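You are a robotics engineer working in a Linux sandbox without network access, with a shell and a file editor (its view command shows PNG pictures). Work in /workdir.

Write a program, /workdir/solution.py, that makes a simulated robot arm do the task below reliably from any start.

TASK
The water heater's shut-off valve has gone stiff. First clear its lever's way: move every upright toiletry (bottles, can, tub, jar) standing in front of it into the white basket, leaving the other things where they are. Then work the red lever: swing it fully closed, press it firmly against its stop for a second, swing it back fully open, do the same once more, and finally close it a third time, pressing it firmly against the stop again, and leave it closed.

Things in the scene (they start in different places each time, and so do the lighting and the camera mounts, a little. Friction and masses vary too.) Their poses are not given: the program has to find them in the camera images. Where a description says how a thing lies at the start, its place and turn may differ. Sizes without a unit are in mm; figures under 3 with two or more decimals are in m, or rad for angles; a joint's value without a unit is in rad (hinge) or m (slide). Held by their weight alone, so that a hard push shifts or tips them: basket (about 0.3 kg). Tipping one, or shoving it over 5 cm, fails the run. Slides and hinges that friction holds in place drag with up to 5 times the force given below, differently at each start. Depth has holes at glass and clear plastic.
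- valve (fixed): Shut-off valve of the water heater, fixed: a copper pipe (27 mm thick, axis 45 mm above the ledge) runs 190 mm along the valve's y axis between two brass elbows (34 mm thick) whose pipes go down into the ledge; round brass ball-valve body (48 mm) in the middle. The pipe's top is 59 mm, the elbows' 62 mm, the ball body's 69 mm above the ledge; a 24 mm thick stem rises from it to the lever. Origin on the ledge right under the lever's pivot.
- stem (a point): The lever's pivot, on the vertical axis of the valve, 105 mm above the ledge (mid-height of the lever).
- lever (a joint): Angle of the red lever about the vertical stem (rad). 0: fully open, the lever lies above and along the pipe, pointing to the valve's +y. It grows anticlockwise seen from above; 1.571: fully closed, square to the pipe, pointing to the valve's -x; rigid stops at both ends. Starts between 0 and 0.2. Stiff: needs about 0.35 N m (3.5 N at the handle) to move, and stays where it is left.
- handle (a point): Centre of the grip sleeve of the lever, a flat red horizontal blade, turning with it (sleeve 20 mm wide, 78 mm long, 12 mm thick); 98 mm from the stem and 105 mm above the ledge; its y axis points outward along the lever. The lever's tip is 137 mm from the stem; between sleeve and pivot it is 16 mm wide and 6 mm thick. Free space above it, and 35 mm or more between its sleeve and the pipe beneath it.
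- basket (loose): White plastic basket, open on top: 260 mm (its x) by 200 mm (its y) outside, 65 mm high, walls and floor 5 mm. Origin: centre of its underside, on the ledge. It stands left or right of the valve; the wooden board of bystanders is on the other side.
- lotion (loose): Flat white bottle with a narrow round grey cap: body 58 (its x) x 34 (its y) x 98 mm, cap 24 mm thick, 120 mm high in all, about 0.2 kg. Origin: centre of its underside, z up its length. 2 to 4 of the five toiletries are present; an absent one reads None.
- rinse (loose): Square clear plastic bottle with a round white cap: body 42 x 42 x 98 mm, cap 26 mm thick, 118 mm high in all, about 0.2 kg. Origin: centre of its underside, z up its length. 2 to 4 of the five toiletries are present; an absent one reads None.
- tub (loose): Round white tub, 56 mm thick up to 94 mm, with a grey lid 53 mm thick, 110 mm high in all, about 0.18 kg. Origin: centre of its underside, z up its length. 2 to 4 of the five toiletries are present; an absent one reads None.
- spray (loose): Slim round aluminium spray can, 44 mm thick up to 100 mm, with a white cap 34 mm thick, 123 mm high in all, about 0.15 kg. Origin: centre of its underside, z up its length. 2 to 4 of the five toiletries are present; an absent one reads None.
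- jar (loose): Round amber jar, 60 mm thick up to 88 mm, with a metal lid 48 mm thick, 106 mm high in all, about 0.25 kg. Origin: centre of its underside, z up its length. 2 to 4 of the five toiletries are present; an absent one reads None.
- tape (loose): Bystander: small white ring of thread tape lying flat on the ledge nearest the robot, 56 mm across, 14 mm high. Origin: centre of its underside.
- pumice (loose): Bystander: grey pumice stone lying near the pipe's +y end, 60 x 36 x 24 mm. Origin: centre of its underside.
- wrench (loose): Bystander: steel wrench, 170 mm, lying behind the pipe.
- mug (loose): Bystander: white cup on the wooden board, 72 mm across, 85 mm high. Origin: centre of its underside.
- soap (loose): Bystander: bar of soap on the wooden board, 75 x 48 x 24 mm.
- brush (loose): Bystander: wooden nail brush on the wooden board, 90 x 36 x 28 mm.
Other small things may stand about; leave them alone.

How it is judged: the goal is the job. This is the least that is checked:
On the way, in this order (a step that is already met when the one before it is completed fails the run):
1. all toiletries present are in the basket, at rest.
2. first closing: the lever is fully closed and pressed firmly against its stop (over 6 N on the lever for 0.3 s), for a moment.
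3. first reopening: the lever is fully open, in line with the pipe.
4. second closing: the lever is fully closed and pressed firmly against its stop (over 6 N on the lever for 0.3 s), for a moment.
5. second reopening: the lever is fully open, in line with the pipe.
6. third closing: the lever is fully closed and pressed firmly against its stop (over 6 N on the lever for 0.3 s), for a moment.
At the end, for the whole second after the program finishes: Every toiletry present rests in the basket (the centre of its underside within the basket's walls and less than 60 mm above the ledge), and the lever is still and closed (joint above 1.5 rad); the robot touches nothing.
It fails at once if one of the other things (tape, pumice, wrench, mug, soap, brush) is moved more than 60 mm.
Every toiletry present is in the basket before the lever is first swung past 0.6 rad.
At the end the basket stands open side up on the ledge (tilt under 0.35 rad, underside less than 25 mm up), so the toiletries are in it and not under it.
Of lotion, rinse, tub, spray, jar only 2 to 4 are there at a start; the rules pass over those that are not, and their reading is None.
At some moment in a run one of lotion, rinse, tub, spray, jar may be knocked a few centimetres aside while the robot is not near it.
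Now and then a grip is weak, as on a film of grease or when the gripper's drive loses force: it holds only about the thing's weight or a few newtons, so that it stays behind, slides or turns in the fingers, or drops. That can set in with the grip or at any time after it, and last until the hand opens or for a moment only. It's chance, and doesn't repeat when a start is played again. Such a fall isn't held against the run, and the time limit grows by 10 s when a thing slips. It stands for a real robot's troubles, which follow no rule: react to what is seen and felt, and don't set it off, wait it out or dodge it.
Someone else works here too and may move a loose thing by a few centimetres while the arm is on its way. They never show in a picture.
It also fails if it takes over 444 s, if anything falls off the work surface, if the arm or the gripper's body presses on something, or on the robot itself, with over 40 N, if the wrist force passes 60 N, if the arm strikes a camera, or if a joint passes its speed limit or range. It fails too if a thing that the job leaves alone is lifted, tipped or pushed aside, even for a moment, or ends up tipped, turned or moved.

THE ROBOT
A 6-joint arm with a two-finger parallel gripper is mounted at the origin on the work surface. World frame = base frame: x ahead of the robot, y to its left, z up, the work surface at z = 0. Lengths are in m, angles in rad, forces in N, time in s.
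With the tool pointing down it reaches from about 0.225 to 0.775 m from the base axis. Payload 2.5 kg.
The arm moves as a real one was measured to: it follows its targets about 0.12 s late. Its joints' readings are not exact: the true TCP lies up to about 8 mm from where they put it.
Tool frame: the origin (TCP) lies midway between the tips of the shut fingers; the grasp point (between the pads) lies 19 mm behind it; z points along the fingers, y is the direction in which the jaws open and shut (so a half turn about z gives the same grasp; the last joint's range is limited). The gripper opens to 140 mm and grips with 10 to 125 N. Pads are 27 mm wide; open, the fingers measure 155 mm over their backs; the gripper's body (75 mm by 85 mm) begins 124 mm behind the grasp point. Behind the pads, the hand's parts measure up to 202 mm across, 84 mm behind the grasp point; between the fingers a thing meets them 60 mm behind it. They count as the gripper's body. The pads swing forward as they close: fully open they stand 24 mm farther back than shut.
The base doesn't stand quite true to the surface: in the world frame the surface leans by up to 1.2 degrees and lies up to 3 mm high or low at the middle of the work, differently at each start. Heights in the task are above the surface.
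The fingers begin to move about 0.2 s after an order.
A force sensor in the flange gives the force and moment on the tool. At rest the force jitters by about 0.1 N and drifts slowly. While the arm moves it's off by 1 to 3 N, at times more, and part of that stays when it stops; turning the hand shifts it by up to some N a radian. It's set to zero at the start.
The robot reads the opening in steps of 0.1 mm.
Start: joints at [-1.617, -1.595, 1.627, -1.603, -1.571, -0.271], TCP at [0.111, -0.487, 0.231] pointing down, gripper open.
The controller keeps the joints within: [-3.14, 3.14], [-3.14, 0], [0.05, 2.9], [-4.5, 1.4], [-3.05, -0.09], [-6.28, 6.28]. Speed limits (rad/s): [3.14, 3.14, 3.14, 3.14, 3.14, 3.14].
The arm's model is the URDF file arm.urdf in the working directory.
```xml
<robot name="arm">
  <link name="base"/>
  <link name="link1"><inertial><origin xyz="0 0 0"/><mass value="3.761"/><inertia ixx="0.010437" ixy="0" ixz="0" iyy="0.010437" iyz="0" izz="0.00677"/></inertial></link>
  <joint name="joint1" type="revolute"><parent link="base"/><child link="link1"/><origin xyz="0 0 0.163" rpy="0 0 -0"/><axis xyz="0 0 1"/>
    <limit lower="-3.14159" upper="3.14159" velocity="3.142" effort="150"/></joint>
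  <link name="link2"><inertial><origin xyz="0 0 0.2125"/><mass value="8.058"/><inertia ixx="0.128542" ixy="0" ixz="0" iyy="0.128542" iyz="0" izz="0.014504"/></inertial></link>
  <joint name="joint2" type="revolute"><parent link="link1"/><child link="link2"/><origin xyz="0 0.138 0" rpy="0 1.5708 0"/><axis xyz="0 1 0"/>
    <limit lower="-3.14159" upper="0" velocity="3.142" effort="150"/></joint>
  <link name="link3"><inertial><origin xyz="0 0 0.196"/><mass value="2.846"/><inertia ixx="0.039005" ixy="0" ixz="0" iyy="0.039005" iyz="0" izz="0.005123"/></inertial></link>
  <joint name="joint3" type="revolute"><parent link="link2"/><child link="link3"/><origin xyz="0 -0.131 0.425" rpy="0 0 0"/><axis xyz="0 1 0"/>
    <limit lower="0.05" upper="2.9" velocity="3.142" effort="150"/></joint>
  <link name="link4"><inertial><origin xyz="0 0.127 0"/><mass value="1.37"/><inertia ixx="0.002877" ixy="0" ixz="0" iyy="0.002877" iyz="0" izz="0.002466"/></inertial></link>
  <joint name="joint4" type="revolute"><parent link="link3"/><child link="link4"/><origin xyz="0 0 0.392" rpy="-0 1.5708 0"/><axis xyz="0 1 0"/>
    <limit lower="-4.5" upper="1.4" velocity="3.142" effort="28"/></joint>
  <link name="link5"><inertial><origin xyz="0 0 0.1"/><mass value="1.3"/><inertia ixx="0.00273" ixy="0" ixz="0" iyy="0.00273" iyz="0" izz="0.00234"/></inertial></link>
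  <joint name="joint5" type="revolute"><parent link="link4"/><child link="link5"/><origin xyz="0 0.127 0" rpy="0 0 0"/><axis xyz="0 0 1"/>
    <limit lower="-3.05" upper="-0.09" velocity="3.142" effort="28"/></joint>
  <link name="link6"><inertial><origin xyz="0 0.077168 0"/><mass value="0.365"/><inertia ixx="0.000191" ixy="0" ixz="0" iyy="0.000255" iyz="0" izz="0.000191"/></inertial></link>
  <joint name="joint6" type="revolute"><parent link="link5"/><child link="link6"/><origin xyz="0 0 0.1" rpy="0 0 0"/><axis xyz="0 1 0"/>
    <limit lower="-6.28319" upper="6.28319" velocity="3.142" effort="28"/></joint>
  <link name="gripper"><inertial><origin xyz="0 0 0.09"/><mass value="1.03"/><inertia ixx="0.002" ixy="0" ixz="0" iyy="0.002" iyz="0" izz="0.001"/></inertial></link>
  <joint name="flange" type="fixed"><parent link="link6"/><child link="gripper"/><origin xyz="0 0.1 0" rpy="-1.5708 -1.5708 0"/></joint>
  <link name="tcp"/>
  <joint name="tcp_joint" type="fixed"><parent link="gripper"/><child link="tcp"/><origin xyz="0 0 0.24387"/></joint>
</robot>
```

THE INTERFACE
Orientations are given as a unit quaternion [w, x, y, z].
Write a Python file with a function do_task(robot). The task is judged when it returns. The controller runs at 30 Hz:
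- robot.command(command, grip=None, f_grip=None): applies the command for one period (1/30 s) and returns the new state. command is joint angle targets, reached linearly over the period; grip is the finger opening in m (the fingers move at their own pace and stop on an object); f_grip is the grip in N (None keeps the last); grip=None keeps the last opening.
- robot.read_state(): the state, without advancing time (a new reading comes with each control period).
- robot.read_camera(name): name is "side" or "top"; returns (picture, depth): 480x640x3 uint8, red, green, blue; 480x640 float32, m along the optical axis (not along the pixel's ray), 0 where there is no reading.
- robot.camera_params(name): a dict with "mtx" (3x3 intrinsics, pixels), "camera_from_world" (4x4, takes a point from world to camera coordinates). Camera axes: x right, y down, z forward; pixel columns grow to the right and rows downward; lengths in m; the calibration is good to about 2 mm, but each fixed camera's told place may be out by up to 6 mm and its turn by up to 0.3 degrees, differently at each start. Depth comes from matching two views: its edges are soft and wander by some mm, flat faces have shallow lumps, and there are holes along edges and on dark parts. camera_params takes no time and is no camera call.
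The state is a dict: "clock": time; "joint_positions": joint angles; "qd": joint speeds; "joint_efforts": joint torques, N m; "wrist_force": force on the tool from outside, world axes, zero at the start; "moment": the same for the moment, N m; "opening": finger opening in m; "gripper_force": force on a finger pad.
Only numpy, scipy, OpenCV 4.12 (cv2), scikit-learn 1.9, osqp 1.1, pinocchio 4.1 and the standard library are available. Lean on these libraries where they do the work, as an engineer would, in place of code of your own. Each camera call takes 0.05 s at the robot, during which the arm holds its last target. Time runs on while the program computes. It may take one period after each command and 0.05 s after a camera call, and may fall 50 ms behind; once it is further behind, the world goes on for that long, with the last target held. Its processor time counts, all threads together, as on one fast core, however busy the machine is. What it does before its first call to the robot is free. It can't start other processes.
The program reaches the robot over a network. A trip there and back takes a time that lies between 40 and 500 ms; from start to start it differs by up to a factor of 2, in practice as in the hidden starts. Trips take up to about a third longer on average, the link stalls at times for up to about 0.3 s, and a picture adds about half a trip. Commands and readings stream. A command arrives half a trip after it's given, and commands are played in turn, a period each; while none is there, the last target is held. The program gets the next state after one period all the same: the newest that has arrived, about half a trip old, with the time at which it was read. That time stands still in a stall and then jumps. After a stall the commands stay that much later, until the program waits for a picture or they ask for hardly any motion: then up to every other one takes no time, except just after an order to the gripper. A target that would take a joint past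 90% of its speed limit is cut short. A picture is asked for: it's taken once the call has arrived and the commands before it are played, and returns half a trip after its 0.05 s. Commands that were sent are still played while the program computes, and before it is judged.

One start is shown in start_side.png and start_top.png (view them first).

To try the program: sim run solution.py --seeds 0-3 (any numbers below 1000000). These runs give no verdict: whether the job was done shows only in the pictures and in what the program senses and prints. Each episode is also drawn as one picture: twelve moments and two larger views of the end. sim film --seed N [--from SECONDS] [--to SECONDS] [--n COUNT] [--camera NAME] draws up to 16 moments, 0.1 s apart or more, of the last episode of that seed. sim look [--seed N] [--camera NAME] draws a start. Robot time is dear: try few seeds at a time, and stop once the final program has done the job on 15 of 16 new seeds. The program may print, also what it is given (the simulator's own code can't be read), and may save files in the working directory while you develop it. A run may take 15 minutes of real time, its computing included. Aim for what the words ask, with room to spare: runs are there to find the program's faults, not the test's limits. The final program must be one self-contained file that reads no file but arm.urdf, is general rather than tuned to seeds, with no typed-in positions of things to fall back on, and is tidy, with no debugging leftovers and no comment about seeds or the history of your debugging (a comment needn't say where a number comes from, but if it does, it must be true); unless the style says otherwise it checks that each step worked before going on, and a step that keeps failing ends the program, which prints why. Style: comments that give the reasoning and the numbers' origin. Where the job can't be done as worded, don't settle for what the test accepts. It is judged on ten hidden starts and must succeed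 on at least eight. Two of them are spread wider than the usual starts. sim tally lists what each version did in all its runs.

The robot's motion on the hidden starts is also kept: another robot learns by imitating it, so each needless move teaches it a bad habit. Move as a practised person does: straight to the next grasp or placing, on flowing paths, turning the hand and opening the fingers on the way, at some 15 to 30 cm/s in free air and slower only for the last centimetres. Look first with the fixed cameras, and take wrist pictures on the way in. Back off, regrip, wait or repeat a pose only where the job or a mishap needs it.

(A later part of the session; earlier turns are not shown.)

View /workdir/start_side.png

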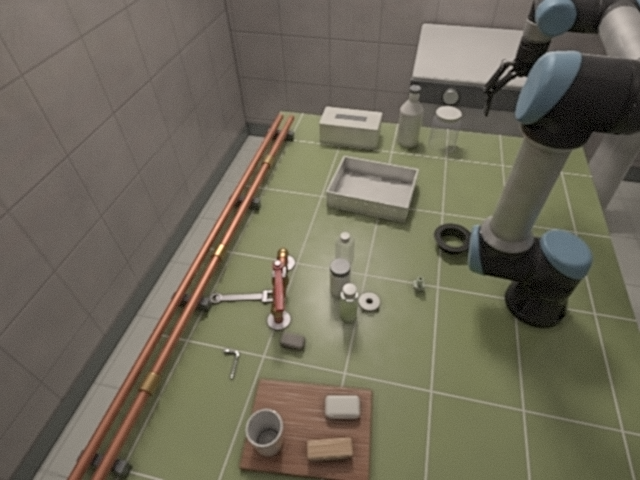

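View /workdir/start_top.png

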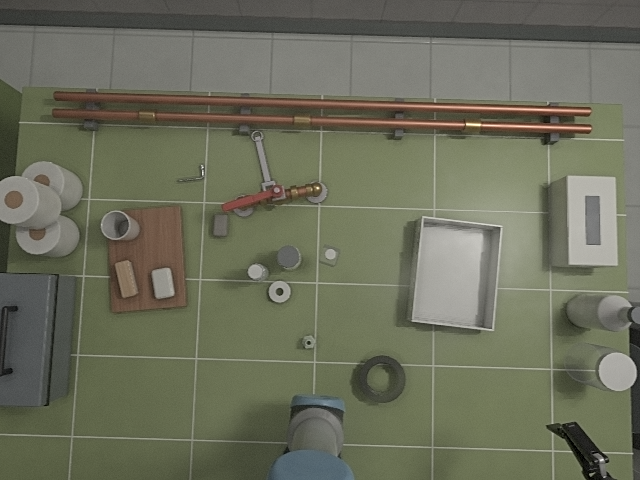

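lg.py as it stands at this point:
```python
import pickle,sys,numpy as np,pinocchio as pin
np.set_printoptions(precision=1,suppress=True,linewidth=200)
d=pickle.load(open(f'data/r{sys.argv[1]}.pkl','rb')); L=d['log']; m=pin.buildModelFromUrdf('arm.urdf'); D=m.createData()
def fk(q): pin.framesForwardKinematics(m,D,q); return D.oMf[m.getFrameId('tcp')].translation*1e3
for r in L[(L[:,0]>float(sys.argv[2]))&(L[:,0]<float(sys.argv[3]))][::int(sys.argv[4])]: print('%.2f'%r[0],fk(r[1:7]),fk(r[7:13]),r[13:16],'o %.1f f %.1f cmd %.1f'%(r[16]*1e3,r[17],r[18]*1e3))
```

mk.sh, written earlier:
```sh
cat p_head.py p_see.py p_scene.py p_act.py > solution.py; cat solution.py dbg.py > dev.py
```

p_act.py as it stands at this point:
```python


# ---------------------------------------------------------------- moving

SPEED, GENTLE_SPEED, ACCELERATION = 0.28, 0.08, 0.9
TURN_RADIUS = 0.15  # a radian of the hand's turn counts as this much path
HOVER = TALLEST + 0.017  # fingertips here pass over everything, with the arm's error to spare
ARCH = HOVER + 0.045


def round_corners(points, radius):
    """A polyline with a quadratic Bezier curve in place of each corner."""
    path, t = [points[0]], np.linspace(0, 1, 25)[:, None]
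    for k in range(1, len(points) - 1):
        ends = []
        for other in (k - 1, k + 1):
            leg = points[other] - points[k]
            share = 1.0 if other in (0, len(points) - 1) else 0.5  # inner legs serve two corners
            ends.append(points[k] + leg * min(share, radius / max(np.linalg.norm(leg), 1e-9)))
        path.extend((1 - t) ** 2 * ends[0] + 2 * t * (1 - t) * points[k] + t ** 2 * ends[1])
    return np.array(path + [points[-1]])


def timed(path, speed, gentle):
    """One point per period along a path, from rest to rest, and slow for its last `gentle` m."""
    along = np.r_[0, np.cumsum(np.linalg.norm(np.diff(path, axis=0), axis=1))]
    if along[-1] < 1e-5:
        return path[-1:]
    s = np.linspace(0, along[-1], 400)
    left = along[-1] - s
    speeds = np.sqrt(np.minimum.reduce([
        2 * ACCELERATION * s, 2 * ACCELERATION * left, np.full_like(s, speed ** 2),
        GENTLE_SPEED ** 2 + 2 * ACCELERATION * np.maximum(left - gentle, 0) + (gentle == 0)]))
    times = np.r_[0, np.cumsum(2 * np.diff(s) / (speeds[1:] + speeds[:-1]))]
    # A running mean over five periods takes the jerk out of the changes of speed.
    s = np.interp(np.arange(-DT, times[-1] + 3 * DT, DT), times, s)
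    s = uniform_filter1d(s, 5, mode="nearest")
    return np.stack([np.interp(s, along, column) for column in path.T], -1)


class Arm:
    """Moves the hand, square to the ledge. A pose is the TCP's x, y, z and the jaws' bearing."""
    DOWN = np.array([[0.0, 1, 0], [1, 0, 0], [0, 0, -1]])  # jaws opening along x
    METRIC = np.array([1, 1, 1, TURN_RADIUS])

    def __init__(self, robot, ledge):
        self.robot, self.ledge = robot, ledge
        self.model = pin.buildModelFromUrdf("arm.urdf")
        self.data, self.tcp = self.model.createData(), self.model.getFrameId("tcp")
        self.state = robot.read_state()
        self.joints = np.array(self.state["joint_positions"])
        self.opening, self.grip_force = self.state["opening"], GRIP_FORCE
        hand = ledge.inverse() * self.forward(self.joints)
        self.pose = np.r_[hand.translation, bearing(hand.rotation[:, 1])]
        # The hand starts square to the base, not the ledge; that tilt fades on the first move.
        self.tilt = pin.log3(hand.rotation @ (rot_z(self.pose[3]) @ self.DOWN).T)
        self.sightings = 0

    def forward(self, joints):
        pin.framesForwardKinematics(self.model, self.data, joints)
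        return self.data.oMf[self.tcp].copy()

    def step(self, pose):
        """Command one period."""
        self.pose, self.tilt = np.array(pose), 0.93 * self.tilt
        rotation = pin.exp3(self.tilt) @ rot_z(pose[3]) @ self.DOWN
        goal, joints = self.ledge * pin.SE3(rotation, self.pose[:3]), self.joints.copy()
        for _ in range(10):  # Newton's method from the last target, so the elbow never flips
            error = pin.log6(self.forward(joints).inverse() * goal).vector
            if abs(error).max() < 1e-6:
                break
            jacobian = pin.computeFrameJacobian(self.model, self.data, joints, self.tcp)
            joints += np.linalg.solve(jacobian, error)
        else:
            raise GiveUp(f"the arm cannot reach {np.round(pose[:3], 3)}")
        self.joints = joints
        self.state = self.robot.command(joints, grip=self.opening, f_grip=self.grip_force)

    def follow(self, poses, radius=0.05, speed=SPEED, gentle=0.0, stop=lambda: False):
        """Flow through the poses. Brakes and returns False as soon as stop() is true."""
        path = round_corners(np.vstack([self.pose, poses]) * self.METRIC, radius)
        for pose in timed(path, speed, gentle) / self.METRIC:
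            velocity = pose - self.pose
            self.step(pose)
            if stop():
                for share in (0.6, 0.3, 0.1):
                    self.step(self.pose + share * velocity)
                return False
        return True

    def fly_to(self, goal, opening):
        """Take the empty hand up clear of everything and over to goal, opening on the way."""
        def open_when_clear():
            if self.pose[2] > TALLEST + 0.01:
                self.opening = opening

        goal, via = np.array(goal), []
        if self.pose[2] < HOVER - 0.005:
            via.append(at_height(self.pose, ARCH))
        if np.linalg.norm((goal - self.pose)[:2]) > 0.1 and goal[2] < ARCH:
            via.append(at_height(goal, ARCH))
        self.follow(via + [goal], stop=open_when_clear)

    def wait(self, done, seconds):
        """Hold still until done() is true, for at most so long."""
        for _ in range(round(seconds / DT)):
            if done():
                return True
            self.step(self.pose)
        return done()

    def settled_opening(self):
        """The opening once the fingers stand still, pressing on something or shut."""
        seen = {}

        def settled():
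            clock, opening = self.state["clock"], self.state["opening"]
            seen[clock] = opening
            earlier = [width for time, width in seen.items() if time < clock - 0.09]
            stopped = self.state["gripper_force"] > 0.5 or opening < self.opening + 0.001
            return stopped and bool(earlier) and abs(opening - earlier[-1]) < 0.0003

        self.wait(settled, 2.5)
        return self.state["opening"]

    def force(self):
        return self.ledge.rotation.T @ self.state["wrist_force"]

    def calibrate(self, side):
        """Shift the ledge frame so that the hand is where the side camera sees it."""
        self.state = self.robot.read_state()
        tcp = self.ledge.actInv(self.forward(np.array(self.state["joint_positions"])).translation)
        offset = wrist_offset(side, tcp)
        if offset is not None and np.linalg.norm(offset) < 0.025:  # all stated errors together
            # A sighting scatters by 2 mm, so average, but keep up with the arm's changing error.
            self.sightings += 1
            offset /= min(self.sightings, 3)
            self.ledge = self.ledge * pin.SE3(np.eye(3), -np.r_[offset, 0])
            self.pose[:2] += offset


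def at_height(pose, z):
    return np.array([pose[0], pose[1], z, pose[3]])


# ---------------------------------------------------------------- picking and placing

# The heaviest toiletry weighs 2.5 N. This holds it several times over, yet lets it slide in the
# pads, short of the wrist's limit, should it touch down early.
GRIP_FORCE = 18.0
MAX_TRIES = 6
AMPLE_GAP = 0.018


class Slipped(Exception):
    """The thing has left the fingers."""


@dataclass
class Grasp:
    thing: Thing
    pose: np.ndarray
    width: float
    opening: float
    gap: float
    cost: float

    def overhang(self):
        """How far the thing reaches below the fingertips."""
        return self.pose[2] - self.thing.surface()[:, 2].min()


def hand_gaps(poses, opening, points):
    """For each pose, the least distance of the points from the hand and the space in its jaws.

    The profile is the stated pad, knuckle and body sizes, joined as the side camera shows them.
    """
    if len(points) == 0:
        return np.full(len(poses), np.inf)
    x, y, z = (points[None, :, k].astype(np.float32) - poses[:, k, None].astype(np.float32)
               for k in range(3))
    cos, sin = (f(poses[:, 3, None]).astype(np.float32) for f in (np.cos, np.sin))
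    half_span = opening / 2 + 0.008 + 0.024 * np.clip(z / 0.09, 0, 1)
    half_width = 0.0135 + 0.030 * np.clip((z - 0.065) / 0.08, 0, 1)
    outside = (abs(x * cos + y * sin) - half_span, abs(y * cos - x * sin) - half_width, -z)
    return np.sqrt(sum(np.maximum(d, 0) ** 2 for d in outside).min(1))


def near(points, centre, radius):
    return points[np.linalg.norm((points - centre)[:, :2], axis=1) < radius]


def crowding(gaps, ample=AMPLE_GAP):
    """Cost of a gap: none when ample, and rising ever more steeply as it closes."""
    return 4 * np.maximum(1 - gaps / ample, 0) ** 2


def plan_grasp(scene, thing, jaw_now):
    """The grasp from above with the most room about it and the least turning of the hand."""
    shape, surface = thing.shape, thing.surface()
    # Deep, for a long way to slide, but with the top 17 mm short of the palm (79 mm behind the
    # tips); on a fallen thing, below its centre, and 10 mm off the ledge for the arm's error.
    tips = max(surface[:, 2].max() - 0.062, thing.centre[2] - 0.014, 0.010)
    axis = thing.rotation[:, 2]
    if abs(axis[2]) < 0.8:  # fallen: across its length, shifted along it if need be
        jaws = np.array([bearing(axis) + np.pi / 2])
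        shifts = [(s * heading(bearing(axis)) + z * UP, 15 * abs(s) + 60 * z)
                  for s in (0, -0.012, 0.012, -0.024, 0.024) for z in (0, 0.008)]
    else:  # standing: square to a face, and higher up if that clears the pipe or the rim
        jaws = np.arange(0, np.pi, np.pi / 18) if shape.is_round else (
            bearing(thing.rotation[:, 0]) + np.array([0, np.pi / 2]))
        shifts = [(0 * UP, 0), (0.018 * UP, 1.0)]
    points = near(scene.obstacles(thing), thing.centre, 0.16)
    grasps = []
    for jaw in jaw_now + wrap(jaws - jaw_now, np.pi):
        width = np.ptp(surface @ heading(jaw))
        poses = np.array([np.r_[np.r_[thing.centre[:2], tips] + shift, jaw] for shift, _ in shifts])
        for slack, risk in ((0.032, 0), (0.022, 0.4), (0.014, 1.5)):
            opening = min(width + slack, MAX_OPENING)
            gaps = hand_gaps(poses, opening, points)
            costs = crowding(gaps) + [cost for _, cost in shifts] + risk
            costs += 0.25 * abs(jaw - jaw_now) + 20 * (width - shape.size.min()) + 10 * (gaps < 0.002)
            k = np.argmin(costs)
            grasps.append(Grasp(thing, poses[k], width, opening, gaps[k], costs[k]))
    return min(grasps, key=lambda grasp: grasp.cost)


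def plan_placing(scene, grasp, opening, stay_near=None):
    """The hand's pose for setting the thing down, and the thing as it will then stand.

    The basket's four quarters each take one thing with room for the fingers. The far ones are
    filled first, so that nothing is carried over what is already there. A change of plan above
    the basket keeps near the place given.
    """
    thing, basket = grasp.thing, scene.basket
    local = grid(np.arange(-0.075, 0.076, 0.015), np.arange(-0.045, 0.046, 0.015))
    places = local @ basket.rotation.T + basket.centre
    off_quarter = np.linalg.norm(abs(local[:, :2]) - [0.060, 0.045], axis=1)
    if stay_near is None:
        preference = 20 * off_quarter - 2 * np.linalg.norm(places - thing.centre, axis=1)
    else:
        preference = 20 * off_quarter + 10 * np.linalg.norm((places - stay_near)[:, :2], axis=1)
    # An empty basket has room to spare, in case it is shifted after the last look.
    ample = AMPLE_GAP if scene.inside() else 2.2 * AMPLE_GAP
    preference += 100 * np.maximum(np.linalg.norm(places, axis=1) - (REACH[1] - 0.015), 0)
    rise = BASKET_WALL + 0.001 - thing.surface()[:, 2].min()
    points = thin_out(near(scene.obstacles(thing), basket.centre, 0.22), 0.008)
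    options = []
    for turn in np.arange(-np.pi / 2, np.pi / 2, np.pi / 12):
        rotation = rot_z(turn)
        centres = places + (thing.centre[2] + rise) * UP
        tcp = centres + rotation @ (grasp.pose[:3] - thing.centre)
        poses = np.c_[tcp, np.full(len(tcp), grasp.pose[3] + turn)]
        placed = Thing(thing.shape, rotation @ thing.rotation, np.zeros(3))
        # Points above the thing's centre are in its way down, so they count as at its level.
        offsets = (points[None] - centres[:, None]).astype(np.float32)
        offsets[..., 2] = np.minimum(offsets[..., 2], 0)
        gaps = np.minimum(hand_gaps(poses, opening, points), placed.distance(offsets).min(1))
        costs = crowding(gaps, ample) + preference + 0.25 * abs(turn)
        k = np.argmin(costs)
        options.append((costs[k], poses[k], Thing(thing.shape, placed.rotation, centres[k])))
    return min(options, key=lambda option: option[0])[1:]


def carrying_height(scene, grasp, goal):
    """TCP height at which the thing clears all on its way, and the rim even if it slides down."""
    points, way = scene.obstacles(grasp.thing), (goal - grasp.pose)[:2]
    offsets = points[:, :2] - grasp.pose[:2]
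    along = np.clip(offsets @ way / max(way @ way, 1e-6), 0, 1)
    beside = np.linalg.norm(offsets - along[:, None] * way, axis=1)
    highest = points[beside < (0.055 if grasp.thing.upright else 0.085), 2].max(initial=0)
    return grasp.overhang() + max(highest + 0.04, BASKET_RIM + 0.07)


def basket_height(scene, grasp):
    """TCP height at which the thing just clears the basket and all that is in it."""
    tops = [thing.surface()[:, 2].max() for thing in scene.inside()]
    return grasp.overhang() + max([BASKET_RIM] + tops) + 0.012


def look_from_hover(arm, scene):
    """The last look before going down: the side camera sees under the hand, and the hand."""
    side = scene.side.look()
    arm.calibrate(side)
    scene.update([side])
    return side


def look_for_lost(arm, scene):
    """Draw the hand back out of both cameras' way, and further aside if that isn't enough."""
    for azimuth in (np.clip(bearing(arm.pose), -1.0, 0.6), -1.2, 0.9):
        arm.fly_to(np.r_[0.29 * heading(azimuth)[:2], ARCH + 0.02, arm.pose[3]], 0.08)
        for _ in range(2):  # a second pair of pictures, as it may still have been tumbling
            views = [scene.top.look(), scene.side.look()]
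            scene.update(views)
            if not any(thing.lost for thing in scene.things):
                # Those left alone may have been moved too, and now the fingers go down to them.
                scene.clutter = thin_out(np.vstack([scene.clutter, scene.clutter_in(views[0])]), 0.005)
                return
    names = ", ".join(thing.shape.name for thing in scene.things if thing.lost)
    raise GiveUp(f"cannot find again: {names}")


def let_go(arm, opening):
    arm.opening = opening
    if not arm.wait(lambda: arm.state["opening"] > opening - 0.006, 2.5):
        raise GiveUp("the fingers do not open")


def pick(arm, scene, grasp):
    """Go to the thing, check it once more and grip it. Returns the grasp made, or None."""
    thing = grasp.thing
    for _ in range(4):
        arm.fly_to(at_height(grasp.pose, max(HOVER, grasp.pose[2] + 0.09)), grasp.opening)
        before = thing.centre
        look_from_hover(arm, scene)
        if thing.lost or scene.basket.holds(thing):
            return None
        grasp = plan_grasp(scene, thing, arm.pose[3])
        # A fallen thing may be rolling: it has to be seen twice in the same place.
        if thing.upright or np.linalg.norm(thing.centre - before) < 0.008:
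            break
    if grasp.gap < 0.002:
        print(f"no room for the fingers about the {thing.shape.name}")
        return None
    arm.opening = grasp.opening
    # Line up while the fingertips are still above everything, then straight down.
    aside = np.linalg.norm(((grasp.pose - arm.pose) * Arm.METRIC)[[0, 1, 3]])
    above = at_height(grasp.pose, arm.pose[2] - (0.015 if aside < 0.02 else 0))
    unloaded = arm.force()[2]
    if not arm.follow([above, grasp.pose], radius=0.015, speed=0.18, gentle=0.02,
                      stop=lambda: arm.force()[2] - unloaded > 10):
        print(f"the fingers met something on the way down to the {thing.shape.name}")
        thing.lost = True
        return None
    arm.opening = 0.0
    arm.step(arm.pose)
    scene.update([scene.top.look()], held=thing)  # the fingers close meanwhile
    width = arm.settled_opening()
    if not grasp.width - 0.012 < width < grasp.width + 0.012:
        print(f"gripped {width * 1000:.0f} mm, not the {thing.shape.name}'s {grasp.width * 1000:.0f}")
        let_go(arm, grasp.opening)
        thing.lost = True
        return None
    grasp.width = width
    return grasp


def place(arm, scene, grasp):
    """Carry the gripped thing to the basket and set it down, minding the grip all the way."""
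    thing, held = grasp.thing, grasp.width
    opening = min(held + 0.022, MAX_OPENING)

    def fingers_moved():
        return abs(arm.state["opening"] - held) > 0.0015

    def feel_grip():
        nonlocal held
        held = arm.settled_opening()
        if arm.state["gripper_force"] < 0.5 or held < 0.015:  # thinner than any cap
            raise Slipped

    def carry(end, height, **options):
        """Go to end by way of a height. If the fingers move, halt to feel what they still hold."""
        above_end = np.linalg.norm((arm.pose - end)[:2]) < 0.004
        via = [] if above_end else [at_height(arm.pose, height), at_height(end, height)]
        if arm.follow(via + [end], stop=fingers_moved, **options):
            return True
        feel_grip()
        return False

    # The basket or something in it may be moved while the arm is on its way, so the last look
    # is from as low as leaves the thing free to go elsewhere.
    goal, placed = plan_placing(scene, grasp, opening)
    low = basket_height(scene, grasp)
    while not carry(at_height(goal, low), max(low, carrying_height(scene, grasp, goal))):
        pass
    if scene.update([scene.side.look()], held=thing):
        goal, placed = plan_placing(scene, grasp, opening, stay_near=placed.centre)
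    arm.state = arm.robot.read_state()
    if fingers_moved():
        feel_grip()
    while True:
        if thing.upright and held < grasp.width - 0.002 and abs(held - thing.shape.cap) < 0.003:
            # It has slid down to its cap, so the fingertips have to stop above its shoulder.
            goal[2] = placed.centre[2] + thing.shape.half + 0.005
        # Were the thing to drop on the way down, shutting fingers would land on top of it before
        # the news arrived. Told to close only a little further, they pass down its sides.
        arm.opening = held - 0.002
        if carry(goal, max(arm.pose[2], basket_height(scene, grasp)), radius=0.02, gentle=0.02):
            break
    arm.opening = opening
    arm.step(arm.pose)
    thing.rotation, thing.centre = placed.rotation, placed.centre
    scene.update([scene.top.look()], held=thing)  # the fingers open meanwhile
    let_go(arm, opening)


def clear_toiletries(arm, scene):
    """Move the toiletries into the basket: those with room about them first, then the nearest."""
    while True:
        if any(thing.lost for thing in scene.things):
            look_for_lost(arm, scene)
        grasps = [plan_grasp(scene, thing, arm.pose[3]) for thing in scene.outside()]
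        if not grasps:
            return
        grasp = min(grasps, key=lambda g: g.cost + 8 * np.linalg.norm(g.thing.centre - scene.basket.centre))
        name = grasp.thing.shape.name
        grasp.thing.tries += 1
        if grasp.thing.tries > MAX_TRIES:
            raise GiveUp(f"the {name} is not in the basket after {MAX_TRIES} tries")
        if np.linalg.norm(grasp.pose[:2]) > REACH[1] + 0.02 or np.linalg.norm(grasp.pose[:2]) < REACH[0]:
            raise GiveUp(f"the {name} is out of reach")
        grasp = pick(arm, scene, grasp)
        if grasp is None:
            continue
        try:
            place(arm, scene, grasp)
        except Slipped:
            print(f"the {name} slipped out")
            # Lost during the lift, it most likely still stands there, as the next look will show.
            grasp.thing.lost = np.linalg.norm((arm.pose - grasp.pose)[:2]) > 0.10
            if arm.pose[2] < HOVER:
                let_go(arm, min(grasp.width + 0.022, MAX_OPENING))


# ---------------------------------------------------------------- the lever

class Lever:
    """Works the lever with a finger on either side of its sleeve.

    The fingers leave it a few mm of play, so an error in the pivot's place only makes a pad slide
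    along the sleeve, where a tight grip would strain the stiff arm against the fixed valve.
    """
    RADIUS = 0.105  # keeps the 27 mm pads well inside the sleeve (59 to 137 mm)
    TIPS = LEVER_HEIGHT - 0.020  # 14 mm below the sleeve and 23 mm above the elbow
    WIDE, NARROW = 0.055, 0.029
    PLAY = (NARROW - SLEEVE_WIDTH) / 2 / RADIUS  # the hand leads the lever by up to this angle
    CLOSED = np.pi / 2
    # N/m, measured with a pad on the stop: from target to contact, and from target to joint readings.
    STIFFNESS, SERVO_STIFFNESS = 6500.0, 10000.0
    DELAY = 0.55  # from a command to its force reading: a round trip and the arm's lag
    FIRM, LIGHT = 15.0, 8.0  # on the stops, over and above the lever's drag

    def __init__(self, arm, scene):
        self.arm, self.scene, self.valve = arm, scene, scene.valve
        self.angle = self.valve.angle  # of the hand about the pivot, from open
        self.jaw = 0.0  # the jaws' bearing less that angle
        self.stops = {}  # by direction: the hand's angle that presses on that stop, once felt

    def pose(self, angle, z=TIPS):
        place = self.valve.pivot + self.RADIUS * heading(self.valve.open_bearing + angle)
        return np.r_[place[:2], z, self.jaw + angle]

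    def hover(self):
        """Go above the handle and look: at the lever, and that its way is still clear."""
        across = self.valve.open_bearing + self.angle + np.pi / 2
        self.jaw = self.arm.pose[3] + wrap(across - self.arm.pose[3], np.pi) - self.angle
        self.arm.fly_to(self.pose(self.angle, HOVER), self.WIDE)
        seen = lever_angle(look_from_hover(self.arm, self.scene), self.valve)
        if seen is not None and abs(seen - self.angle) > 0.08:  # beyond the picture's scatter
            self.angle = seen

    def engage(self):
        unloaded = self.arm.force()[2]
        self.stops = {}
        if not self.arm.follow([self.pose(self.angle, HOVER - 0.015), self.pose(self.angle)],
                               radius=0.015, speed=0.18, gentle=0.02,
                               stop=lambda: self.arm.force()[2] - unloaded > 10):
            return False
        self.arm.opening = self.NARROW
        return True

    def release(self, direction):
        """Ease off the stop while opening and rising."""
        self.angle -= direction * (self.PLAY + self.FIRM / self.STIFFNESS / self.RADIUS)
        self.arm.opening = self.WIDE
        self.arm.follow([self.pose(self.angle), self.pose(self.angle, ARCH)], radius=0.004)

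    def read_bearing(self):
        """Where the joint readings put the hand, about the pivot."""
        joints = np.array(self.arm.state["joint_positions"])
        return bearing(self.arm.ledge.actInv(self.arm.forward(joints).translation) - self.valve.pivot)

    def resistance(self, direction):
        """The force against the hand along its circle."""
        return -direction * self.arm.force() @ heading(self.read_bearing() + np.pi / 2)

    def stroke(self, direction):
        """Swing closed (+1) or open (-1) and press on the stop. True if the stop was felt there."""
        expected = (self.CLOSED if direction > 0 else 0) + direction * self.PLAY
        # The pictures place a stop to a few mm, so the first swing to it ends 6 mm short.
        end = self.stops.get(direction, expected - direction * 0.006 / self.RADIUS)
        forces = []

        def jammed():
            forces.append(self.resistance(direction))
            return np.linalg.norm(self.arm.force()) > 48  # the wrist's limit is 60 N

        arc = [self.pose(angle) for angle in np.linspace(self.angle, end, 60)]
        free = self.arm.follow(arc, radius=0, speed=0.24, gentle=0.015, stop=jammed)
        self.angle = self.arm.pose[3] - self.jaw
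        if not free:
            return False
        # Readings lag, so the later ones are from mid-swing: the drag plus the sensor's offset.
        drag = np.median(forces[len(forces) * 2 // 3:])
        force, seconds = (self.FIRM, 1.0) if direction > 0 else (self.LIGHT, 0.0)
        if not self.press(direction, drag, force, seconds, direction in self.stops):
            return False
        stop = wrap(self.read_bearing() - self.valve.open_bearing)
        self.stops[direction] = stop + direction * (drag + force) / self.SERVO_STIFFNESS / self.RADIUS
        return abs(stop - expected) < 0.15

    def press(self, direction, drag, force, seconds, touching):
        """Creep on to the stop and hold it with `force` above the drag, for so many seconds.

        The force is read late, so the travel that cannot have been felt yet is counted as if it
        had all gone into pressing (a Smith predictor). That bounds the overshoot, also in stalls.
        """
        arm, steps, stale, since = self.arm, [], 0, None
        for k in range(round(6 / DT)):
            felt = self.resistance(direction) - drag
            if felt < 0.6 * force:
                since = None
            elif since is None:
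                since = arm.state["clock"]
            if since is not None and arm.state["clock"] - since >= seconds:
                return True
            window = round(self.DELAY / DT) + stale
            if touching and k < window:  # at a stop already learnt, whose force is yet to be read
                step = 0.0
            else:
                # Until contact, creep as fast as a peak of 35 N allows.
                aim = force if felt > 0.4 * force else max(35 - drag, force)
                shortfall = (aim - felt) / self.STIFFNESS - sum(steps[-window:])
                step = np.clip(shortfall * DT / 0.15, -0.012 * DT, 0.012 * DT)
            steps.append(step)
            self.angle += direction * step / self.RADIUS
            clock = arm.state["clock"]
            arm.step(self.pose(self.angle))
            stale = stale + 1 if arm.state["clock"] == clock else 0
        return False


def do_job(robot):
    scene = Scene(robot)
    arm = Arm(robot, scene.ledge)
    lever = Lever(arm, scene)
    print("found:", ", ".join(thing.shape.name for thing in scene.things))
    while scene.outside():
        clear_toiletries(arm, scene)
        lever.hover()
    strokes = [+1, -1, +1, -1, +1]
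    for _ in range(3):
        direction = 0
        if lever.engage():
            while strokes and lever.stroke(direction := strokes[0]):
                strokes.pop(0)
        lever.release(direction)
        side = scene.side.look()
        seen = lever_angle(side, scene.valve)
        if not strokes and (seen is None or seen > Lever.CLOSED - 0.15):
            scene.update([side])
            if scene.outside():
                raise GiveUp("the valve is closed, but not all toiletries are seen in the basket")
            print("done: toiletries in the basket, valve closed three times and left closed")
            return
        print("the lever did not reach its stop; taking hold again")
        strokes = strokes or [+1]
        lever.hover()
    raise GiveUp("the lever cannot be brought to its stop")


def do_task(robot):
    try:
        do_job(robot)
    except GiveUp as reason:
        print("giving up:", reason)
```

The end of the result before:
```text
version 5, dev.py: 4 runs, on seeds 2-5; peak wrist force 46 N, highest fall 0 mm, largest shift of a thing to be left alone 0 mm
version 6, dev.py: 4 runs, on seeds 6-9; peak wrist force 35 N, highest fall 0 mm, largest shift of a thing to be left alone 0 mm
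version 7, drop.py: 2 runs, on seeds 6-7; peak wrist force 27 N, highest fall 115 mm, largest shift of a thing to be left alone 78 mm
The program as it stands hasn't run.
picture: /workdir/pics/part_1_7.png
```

```bash
cd /workdir; sim film --seed 6 --from 6.6 --to 10 --n 12; python - <<'E'
import pickle,cv2,numpy as np
rows=[]
for i in (185775,299215):
    P=pickle.load(open(f'data/r{i}.pkl','rb'))['pics']
    T=[p for p in P if p[0]=='top']
    ims=[]
    for t in (0,10.8,28):
        p=min(T,key=lambda p:abs(p[1]['clock']-t)); ims.append(p[2][0][...,::-1])
    rows.append(np.hstack(ims))
cv2.imwrite('v.png',np.vstack(rows))
E
```

View /workdir/v.png

View /workdir/pics/part_1_7.png

```text
picture: /workdir/pics/part_2_6.png
```

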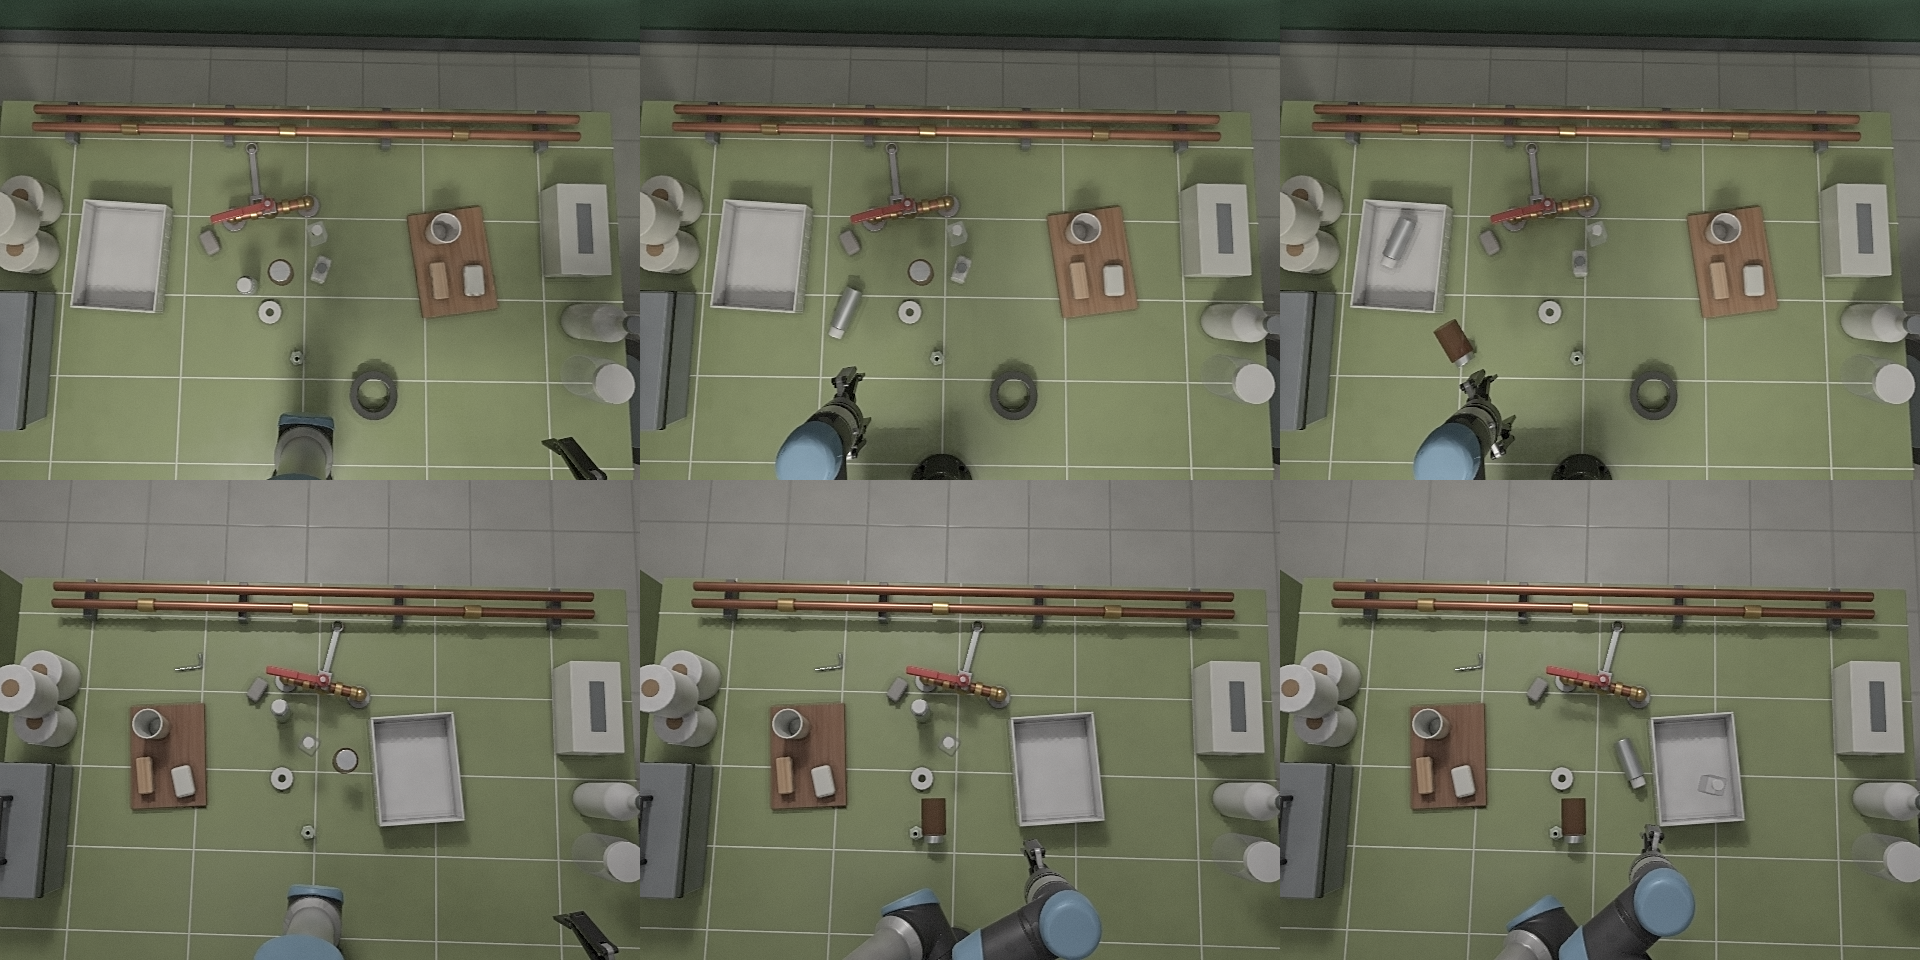

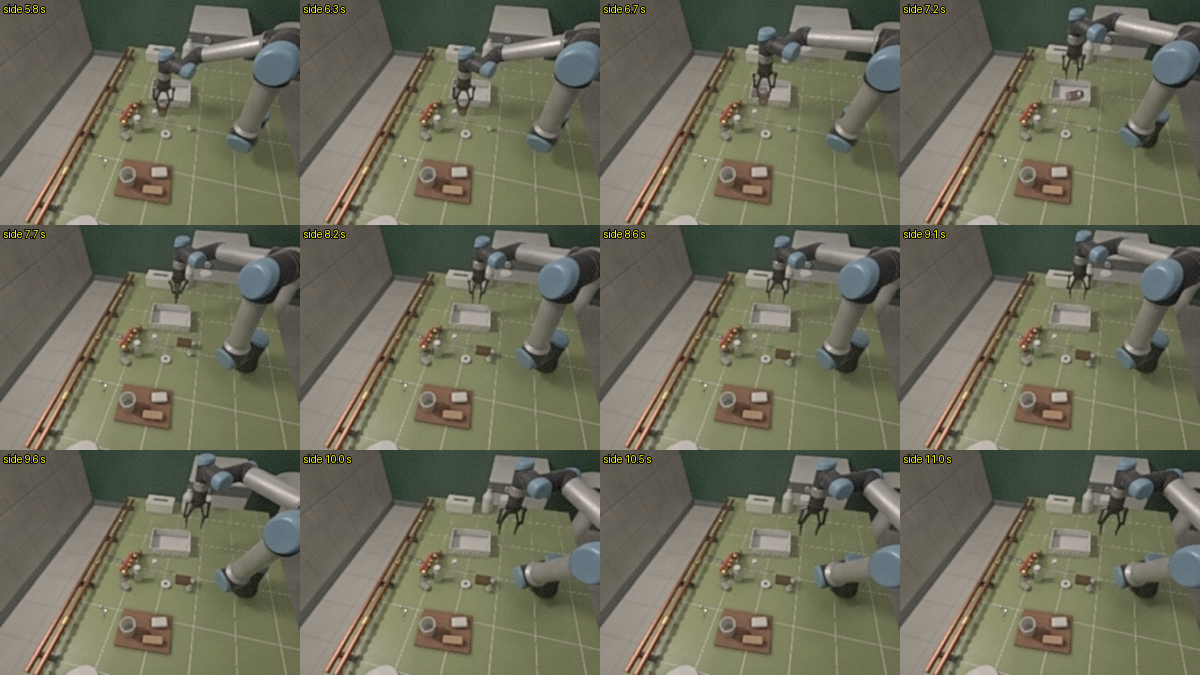

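```bash
cd /workdir; python lg.py 299215 6.3 9.6 4; python - <<'E'
s=open('p_act.py').read()
i=s.index('def plan_grasp'); j=s.index('def plan_placing')
s=s[:i]+'''def pad_retreat(opening):
    """How far the fingertips stand behind the TCP: 24 mm when open, falling off as on an arc."""
    return 0.024 * (opening / MAX_OPENING) ** 2.2


def grasp_choices(thing):
    """Ways to take a thing from above: the jaws' bearing, and shifts of the hand with their cost."""
    axis = thing.rotation[:, 2]
    if abs(axis[2]) > 0.8:  # standing: square to a face, and higher if that clears pipe or rim
        jaws = np.arange(0, np.pi, np.pi / 18) if thing.shape.is_round else (
            bearing(thing.rotation[:, 0]) + np.array([0, np.pi / 2]))
        return [(jaw, [(0 * UP, 0), (0.018 * UP, 1.0)]) for jaw in jaws]
    # Fallen: across its length, or by its ends if it has rolled up against something.
    along = bearing(axis)
    across = [(s * heading(along) + z * UP, 15 * abs(s) + 60 * z)
              for s in (0, -0.012, 0.012, -0.024, 0.024) for z in (0, 0.008)]
    middle = axis * [1, 1, 0] * (thing.shape.top - thing.shape.half) / 2
    endwise = [(middle + s * heading(along + np.pi / 2), 0.5 + 60 * abs(s)) for s in (0, -0.008, 0.008)]
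    return [(along + np.pi / 2, across), (along, endwise)]


def plan_grasp(scene, thing, jaw_now):
    """The grasp with the most room about it, a narrow hold and the least turning of the hand."""
    surface, points = thing.surface(), near(scene.obstacles(thing), thing.centre, 0.17)
    grasps = []
    for jaw, shifts in grasp_choices(thing):
        turn, width = wrap(jaw - jaw_now, np.pi), np.ptp(surface @ heading(jaw))
        if width > MAX_OPENING - 0.008:
            continue
        # Deep, for a long way to slide, but with the top 17 mm short of the palm (79 mm behind the
        # TCP). On a fallen thing the tips go below its centre, but stay 11 mm off the ledge.
        tips = max(thing.centre[2] - 0.012, 0.011)
        place = np.r_[thing.centre[:2], max(surface[:, 2].max() - 0.062, tips - pad_retreat(width))]
        poses = np.array([np.r_[place + shift, jaw_now + turn] for shift, _ in shifts])
        for slack, risk in ((0.032, 0), (0.022, 0.4), (0.014, 1.5)):
            opening = min(width + slack, MAX_OPENING)
            gaps = hand_gaps(poses + np.r_[pad_retreat(width) * UP, 0], opening, points)
            costs = crowding(gaps) + 10 * (gaps < LEAST_GAP) + [cost for _, cost in shifts]
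            costs += risk + 0.25 * abs(turn) + 20 * (width - thing.shape.size.min())
            k = np.argmin(costs)
            grasps.append(Grasp(thing, poses[k], width, opening, gaps[k], costs[k]))
    return min(grasps, key=lambda grasp: grasp.cost)


'''+s[j:]
s=s.replace("AMPLE_GAP = 0.018","AMPLE_GAP, LEAST_GAP = 0.018, 0.002  # between the fingers and whatever they pass").replace("grasp.gap < 0.002","grasp.gap < LEAST_GAP")
s=s.replace('''    arm.opening = 0.0
''','''    # With the TCP this low, fingers that missed and shut all the way would run into the ledge.
    arm.opening = grasp.width - 0.016 if grasp.pose[2] < 0.006 else 0.0
''')
s=s.replace('"""How far the thing reaches below the fingertips."""','"""How far the thing reaches below the TCP."""')
s=s.replace('''    if not grasp.width - 0.012 < width < grasp.width + 0.012:''','''    if abs(width - grasp.width) > 0.012:''')
open('p_act.py','w').write(s)
E
sh mk.sh; sed 's/^DROPS={}/DROPS={1:0.75,3:1.3,5:0.9}/; s/0.5 + 60 \* abs(s))/-2.5 + 60 * abs(s))/' dev.py > drop.py; sim run drop.py --seeds 5,10
```

```text
6.33 [478.8 -74.  149.1] [480.  -69.7  54.6] [-0.2 -0.1 -3.5] o 59.2 f 18.4 cmd 0.0
6.45 [473.5 -98.5 174.8] [479.9 -70.1  75. ] [ 0.7  0.2 -3.1] o 59.2 f 18.4 cmd 67.3
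6.59 [ 466.  -134.8  177.5] [479.9 -70.9 111. ] [ 0.6 -0.1 -2.3] o 59.2 f 18.4 cmd 67.3
6.73 [ 458.5 -171.3  176.9] [478.6 -76.9 149.3] [-0.9  1.  -1.2] o 59.2 f 18.4 cmd 0.0
6.87 [ 451.  -207.9  176.3] [ 473.6 -101.5  172.4] [-0.4  1.3  0.2] o 59.2 f 18.4 cmd 0.0
6.99 [ 443.6 -244.2  173.4] [ 466.8 -134.   177. ] [-0.4 -0.3  1. ] o 59.3 f 0.0 cmd 0.0
7.13 [ 438.5 -270.   151.1] [ 458.7 -172.6  176.9] [-0.7  0.4  0.2] o 59.3 f 0.0 cmd 0.0
7.27 [ 437.7 -274.6  131.3] [ 451.2 -209.1  176.3] [0.5 0.3 0.8] o 40.9 f 0.0 cmd 0.0
7.40 [ 437.7 -274.7  130.7] [ 444.1 -244.9  171.1] [ 0.1 -0.3  0.7] o 7.4 f 0.0 cmd 0.0
7.53 [ 437.7 -274.7  130.7] [ 439.3 -267.9  149.5] [-0.7 -1.5  0. ] o 0.0 f 0.0 cmd 0.0
7.66 [ 437.7 -274.7  130.7] [ 437.6 -273.5  133.8] [ 0.4  0.5 -1. ] o 0.0 f 0.0 cmd 81.2
7.80 [ 437.7 -274.7  130.7] [ 437.6 -274.6  130.9] [0.2 0.2 1. ] o 0.0 f 0.0 cmd 81.2
7.92 [ 437.7 -274.7  130.7] [ 437.7 -274.7  130.7] [-0.3  0.1  0.6] o 0.0 f 0.0 cmd 81.2
8.06 [ 437.7 -274.7  130.7] [ 437.7 -274.7  130.7] [-0.   0.5  0.4] o 0.9 f 0.0 cmd 81.2
8.18 [ 437.7 -274.7  130.7] [ 437.7 -274.7  130.7] [ 0.  -0.1  0.3] o 30.7 f 0.0 cmd 81.2
8.33 [ 437.7 -274.7  130.7] [ 437.7 -274.7  130.7] [0.  0.1 0.8] o 68.2 f 0.0 cmd 81.2
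8.47 [ 437.7 -274.7  131.2] [ 437.7 -274.7  130.7] [0.2 0.3 0.2] o 81.2 f 0.0 cmd 81.2
8.59 [ 437.5 -274.8  139.7] [ 437.7 -274.7  130.7] [0.2 0.2 0.5] o 81.2 f 0.0 cmd 80.0
8.72 [ 433.1 -272.6  163. ] [ 437.7 -274.7  130.7] [0.3 0.2 0.8] o 81.2 f 0.0 cmd 80.0
8.86 [ 411.4 -259.4  186.3] [ 437.6 -274.7  131.7] [ 0.3 -0.  -0.6] o 81.2 f 0.0 cmd 80.0
9.00 [ 380.2 -239.9  191.9] [ 437.  -274.5  141.7] [ 0.6  0.5 -1.9] o 81.2 f 0.0 cmd 80.0
9.13 [ 348.7 -220.1  195.1] [ 430.7 -271.2  164.3] [ 2.5 -1.5 -0.6] o 79.9 f 0.0 cmd 80.0
9.27 [ 317.2 -200.4  198.3] [ 409.1 -258.3  184.7] [ 1.5 -0.9 -0.5] o 79.9 f 0.0 cmd 80.0
9.40 [ 285.9 -180.8  201.5] [ 378.9 -239.4  192. ] [ 0.1 -0.2  0.3] o 79.9 f 0.0 cmd 80.0
9.52 [ 260.6 -164.9  204.1] [ 351.3 -222.1  195.2] [-0.1 -1.  -0. ] o 79.9 f 0.0 cmd 80.0
seed 5: ran (22.38 s, 0.42 s of it while the program computed)
  peaks (forces smoothed over 0.04 s; joint_speed as a share of its limit): {'wrist_N': 4.3, 'joint_speed': 0.25}
  printed:
    found: rinse, lotion
    4.8 wrist_offset [ 0 -1] (5ms)
    6.7 pick ('lotion', ([438, -20, 58], 'w', 34, 'gap', 55, 'F', 18.2)) (132ms)
    6.7 plan_placing ([60, -30, 55], -0.0) (6ms)
    7.3 FORCED DROP
    the lotion slipped out
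    11.1 search ('lotion', ['top', 'side'], [34, -11, 33], [-0.48, -0.86, -0.19], '0.54 0.47', np.False_) (55ms)
    13.7 wrist_offset [ 2 -1] (4ms)
    15.5 pick ('rinse', ([524, -102, 56], 'w', 42, 'gap', 52, 'F', 18.1)) (86ms)
    15.5 plan_placing ([60, -15, 55], -0.0) (6ms)
    19.1 search ('lotion', ['side'], [21, 39, 49], [0.0, 0.0, 1.0], '0.66 0.79', np.False_) (28ms)
    19.1 plan_placing ([60, -15, 55], -0.0) (6ms)
    giving up: the lotion is out of reach
    ID 69047
seed 10: stopped at 48.07 s: the force at the wrist passed 60 N (48.07 s, 0.41 s of it while the program computed)
  peaks (forces smoothed over 0.04 s; joint_speed as a share of its limit): {'wrist_N': 66.39, 'joint_speed': 0.32}; upsets: ['spray knocked at 16.8 s']
  printed:
    found: tub, jar, spray
    4.1 wrist_offset [0 2] (5ms)
    6.0 pick ('tub', ([510, -173, 48], 'w', 55, 'gap', 22, 'F', 18.6)) (117ms)
    6.0 plan_placing ([-45, -30, 53], -0.26) (7ms)
    6.6 FORCED DROP
    the tub slipped out
    10.4 search ('tub', ['top', 'side'], [449, -165, 26], [-0.21, 0.98, -0.02], '0.76 0.82', np.False_) (50ms)
    12.4 wrist_offset [ 0 -1] (4ms)
    14.5 pick ('tub', ([450, -165, 11], 'w', 55, 'gap', 51, 'F', 18.3)) (99ms)
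    14.5 plan_placing ([-30, -15, 35], -0.0) (6ms)
    18.5 search ('spray', ['top'], [497, -72, 50], [0.0, 0.0, 1.0], '0.59 0.89', np.False_) (20ms)
    21.3 wrist_offset [ 0 -1] (4ms)
    23.1 pick ('spray', ([499, -72, 61], 'w', 43, 'gap', 38, 'F', 18.0)) (118ms)
    23.1 plan_placing ([60, -45, 56], -0.0) (17ms)
    the spray slipped out
    24.3 FORCED DROP
    25.6 wrist_offset [ 0 -2] (5ms)
    27.4 pick ('spray', ([502, -73, 61], 'w', 43, 'gap', 36, 'F', 18.3)) (134ms)
    27.4 plan_placing ([60, -45, 56], -0.0) (12ms)
    34.7 wrist_offset [0 2] (4ms)
    36.5 pick ('jar', ([454, 33, 44], 'w', 59, 'gap', 30, 'F', 18.4)) (137ms)
    36.5 plan_placing ([60, 45, 50], -0.0) (13ms)
    37.3 FORCED DROP
    the jar slipped out
    41.1 search ('jar', ['top', 'side'], [408, -230, 30], [-0.99, -0.14, 0.01], '0.90 0.99', np.False_) (62ms)
    42.9 wrist_offset [0 0] (4ms)
    44.9 pick ('jar', ([398, -225, 5], 'w', 106, 'gap', 20, 'F', 19.7)) (108ms)
    44.9 plan_placing ([-60, -45, 36], -0.0) (13ms)
    ID 299742
seed 5 drawn, picture: /workdir/pics/film_27_5.png
seed 10 drawn, picture: /workdir/pics/film_27_10.png
2 run
```

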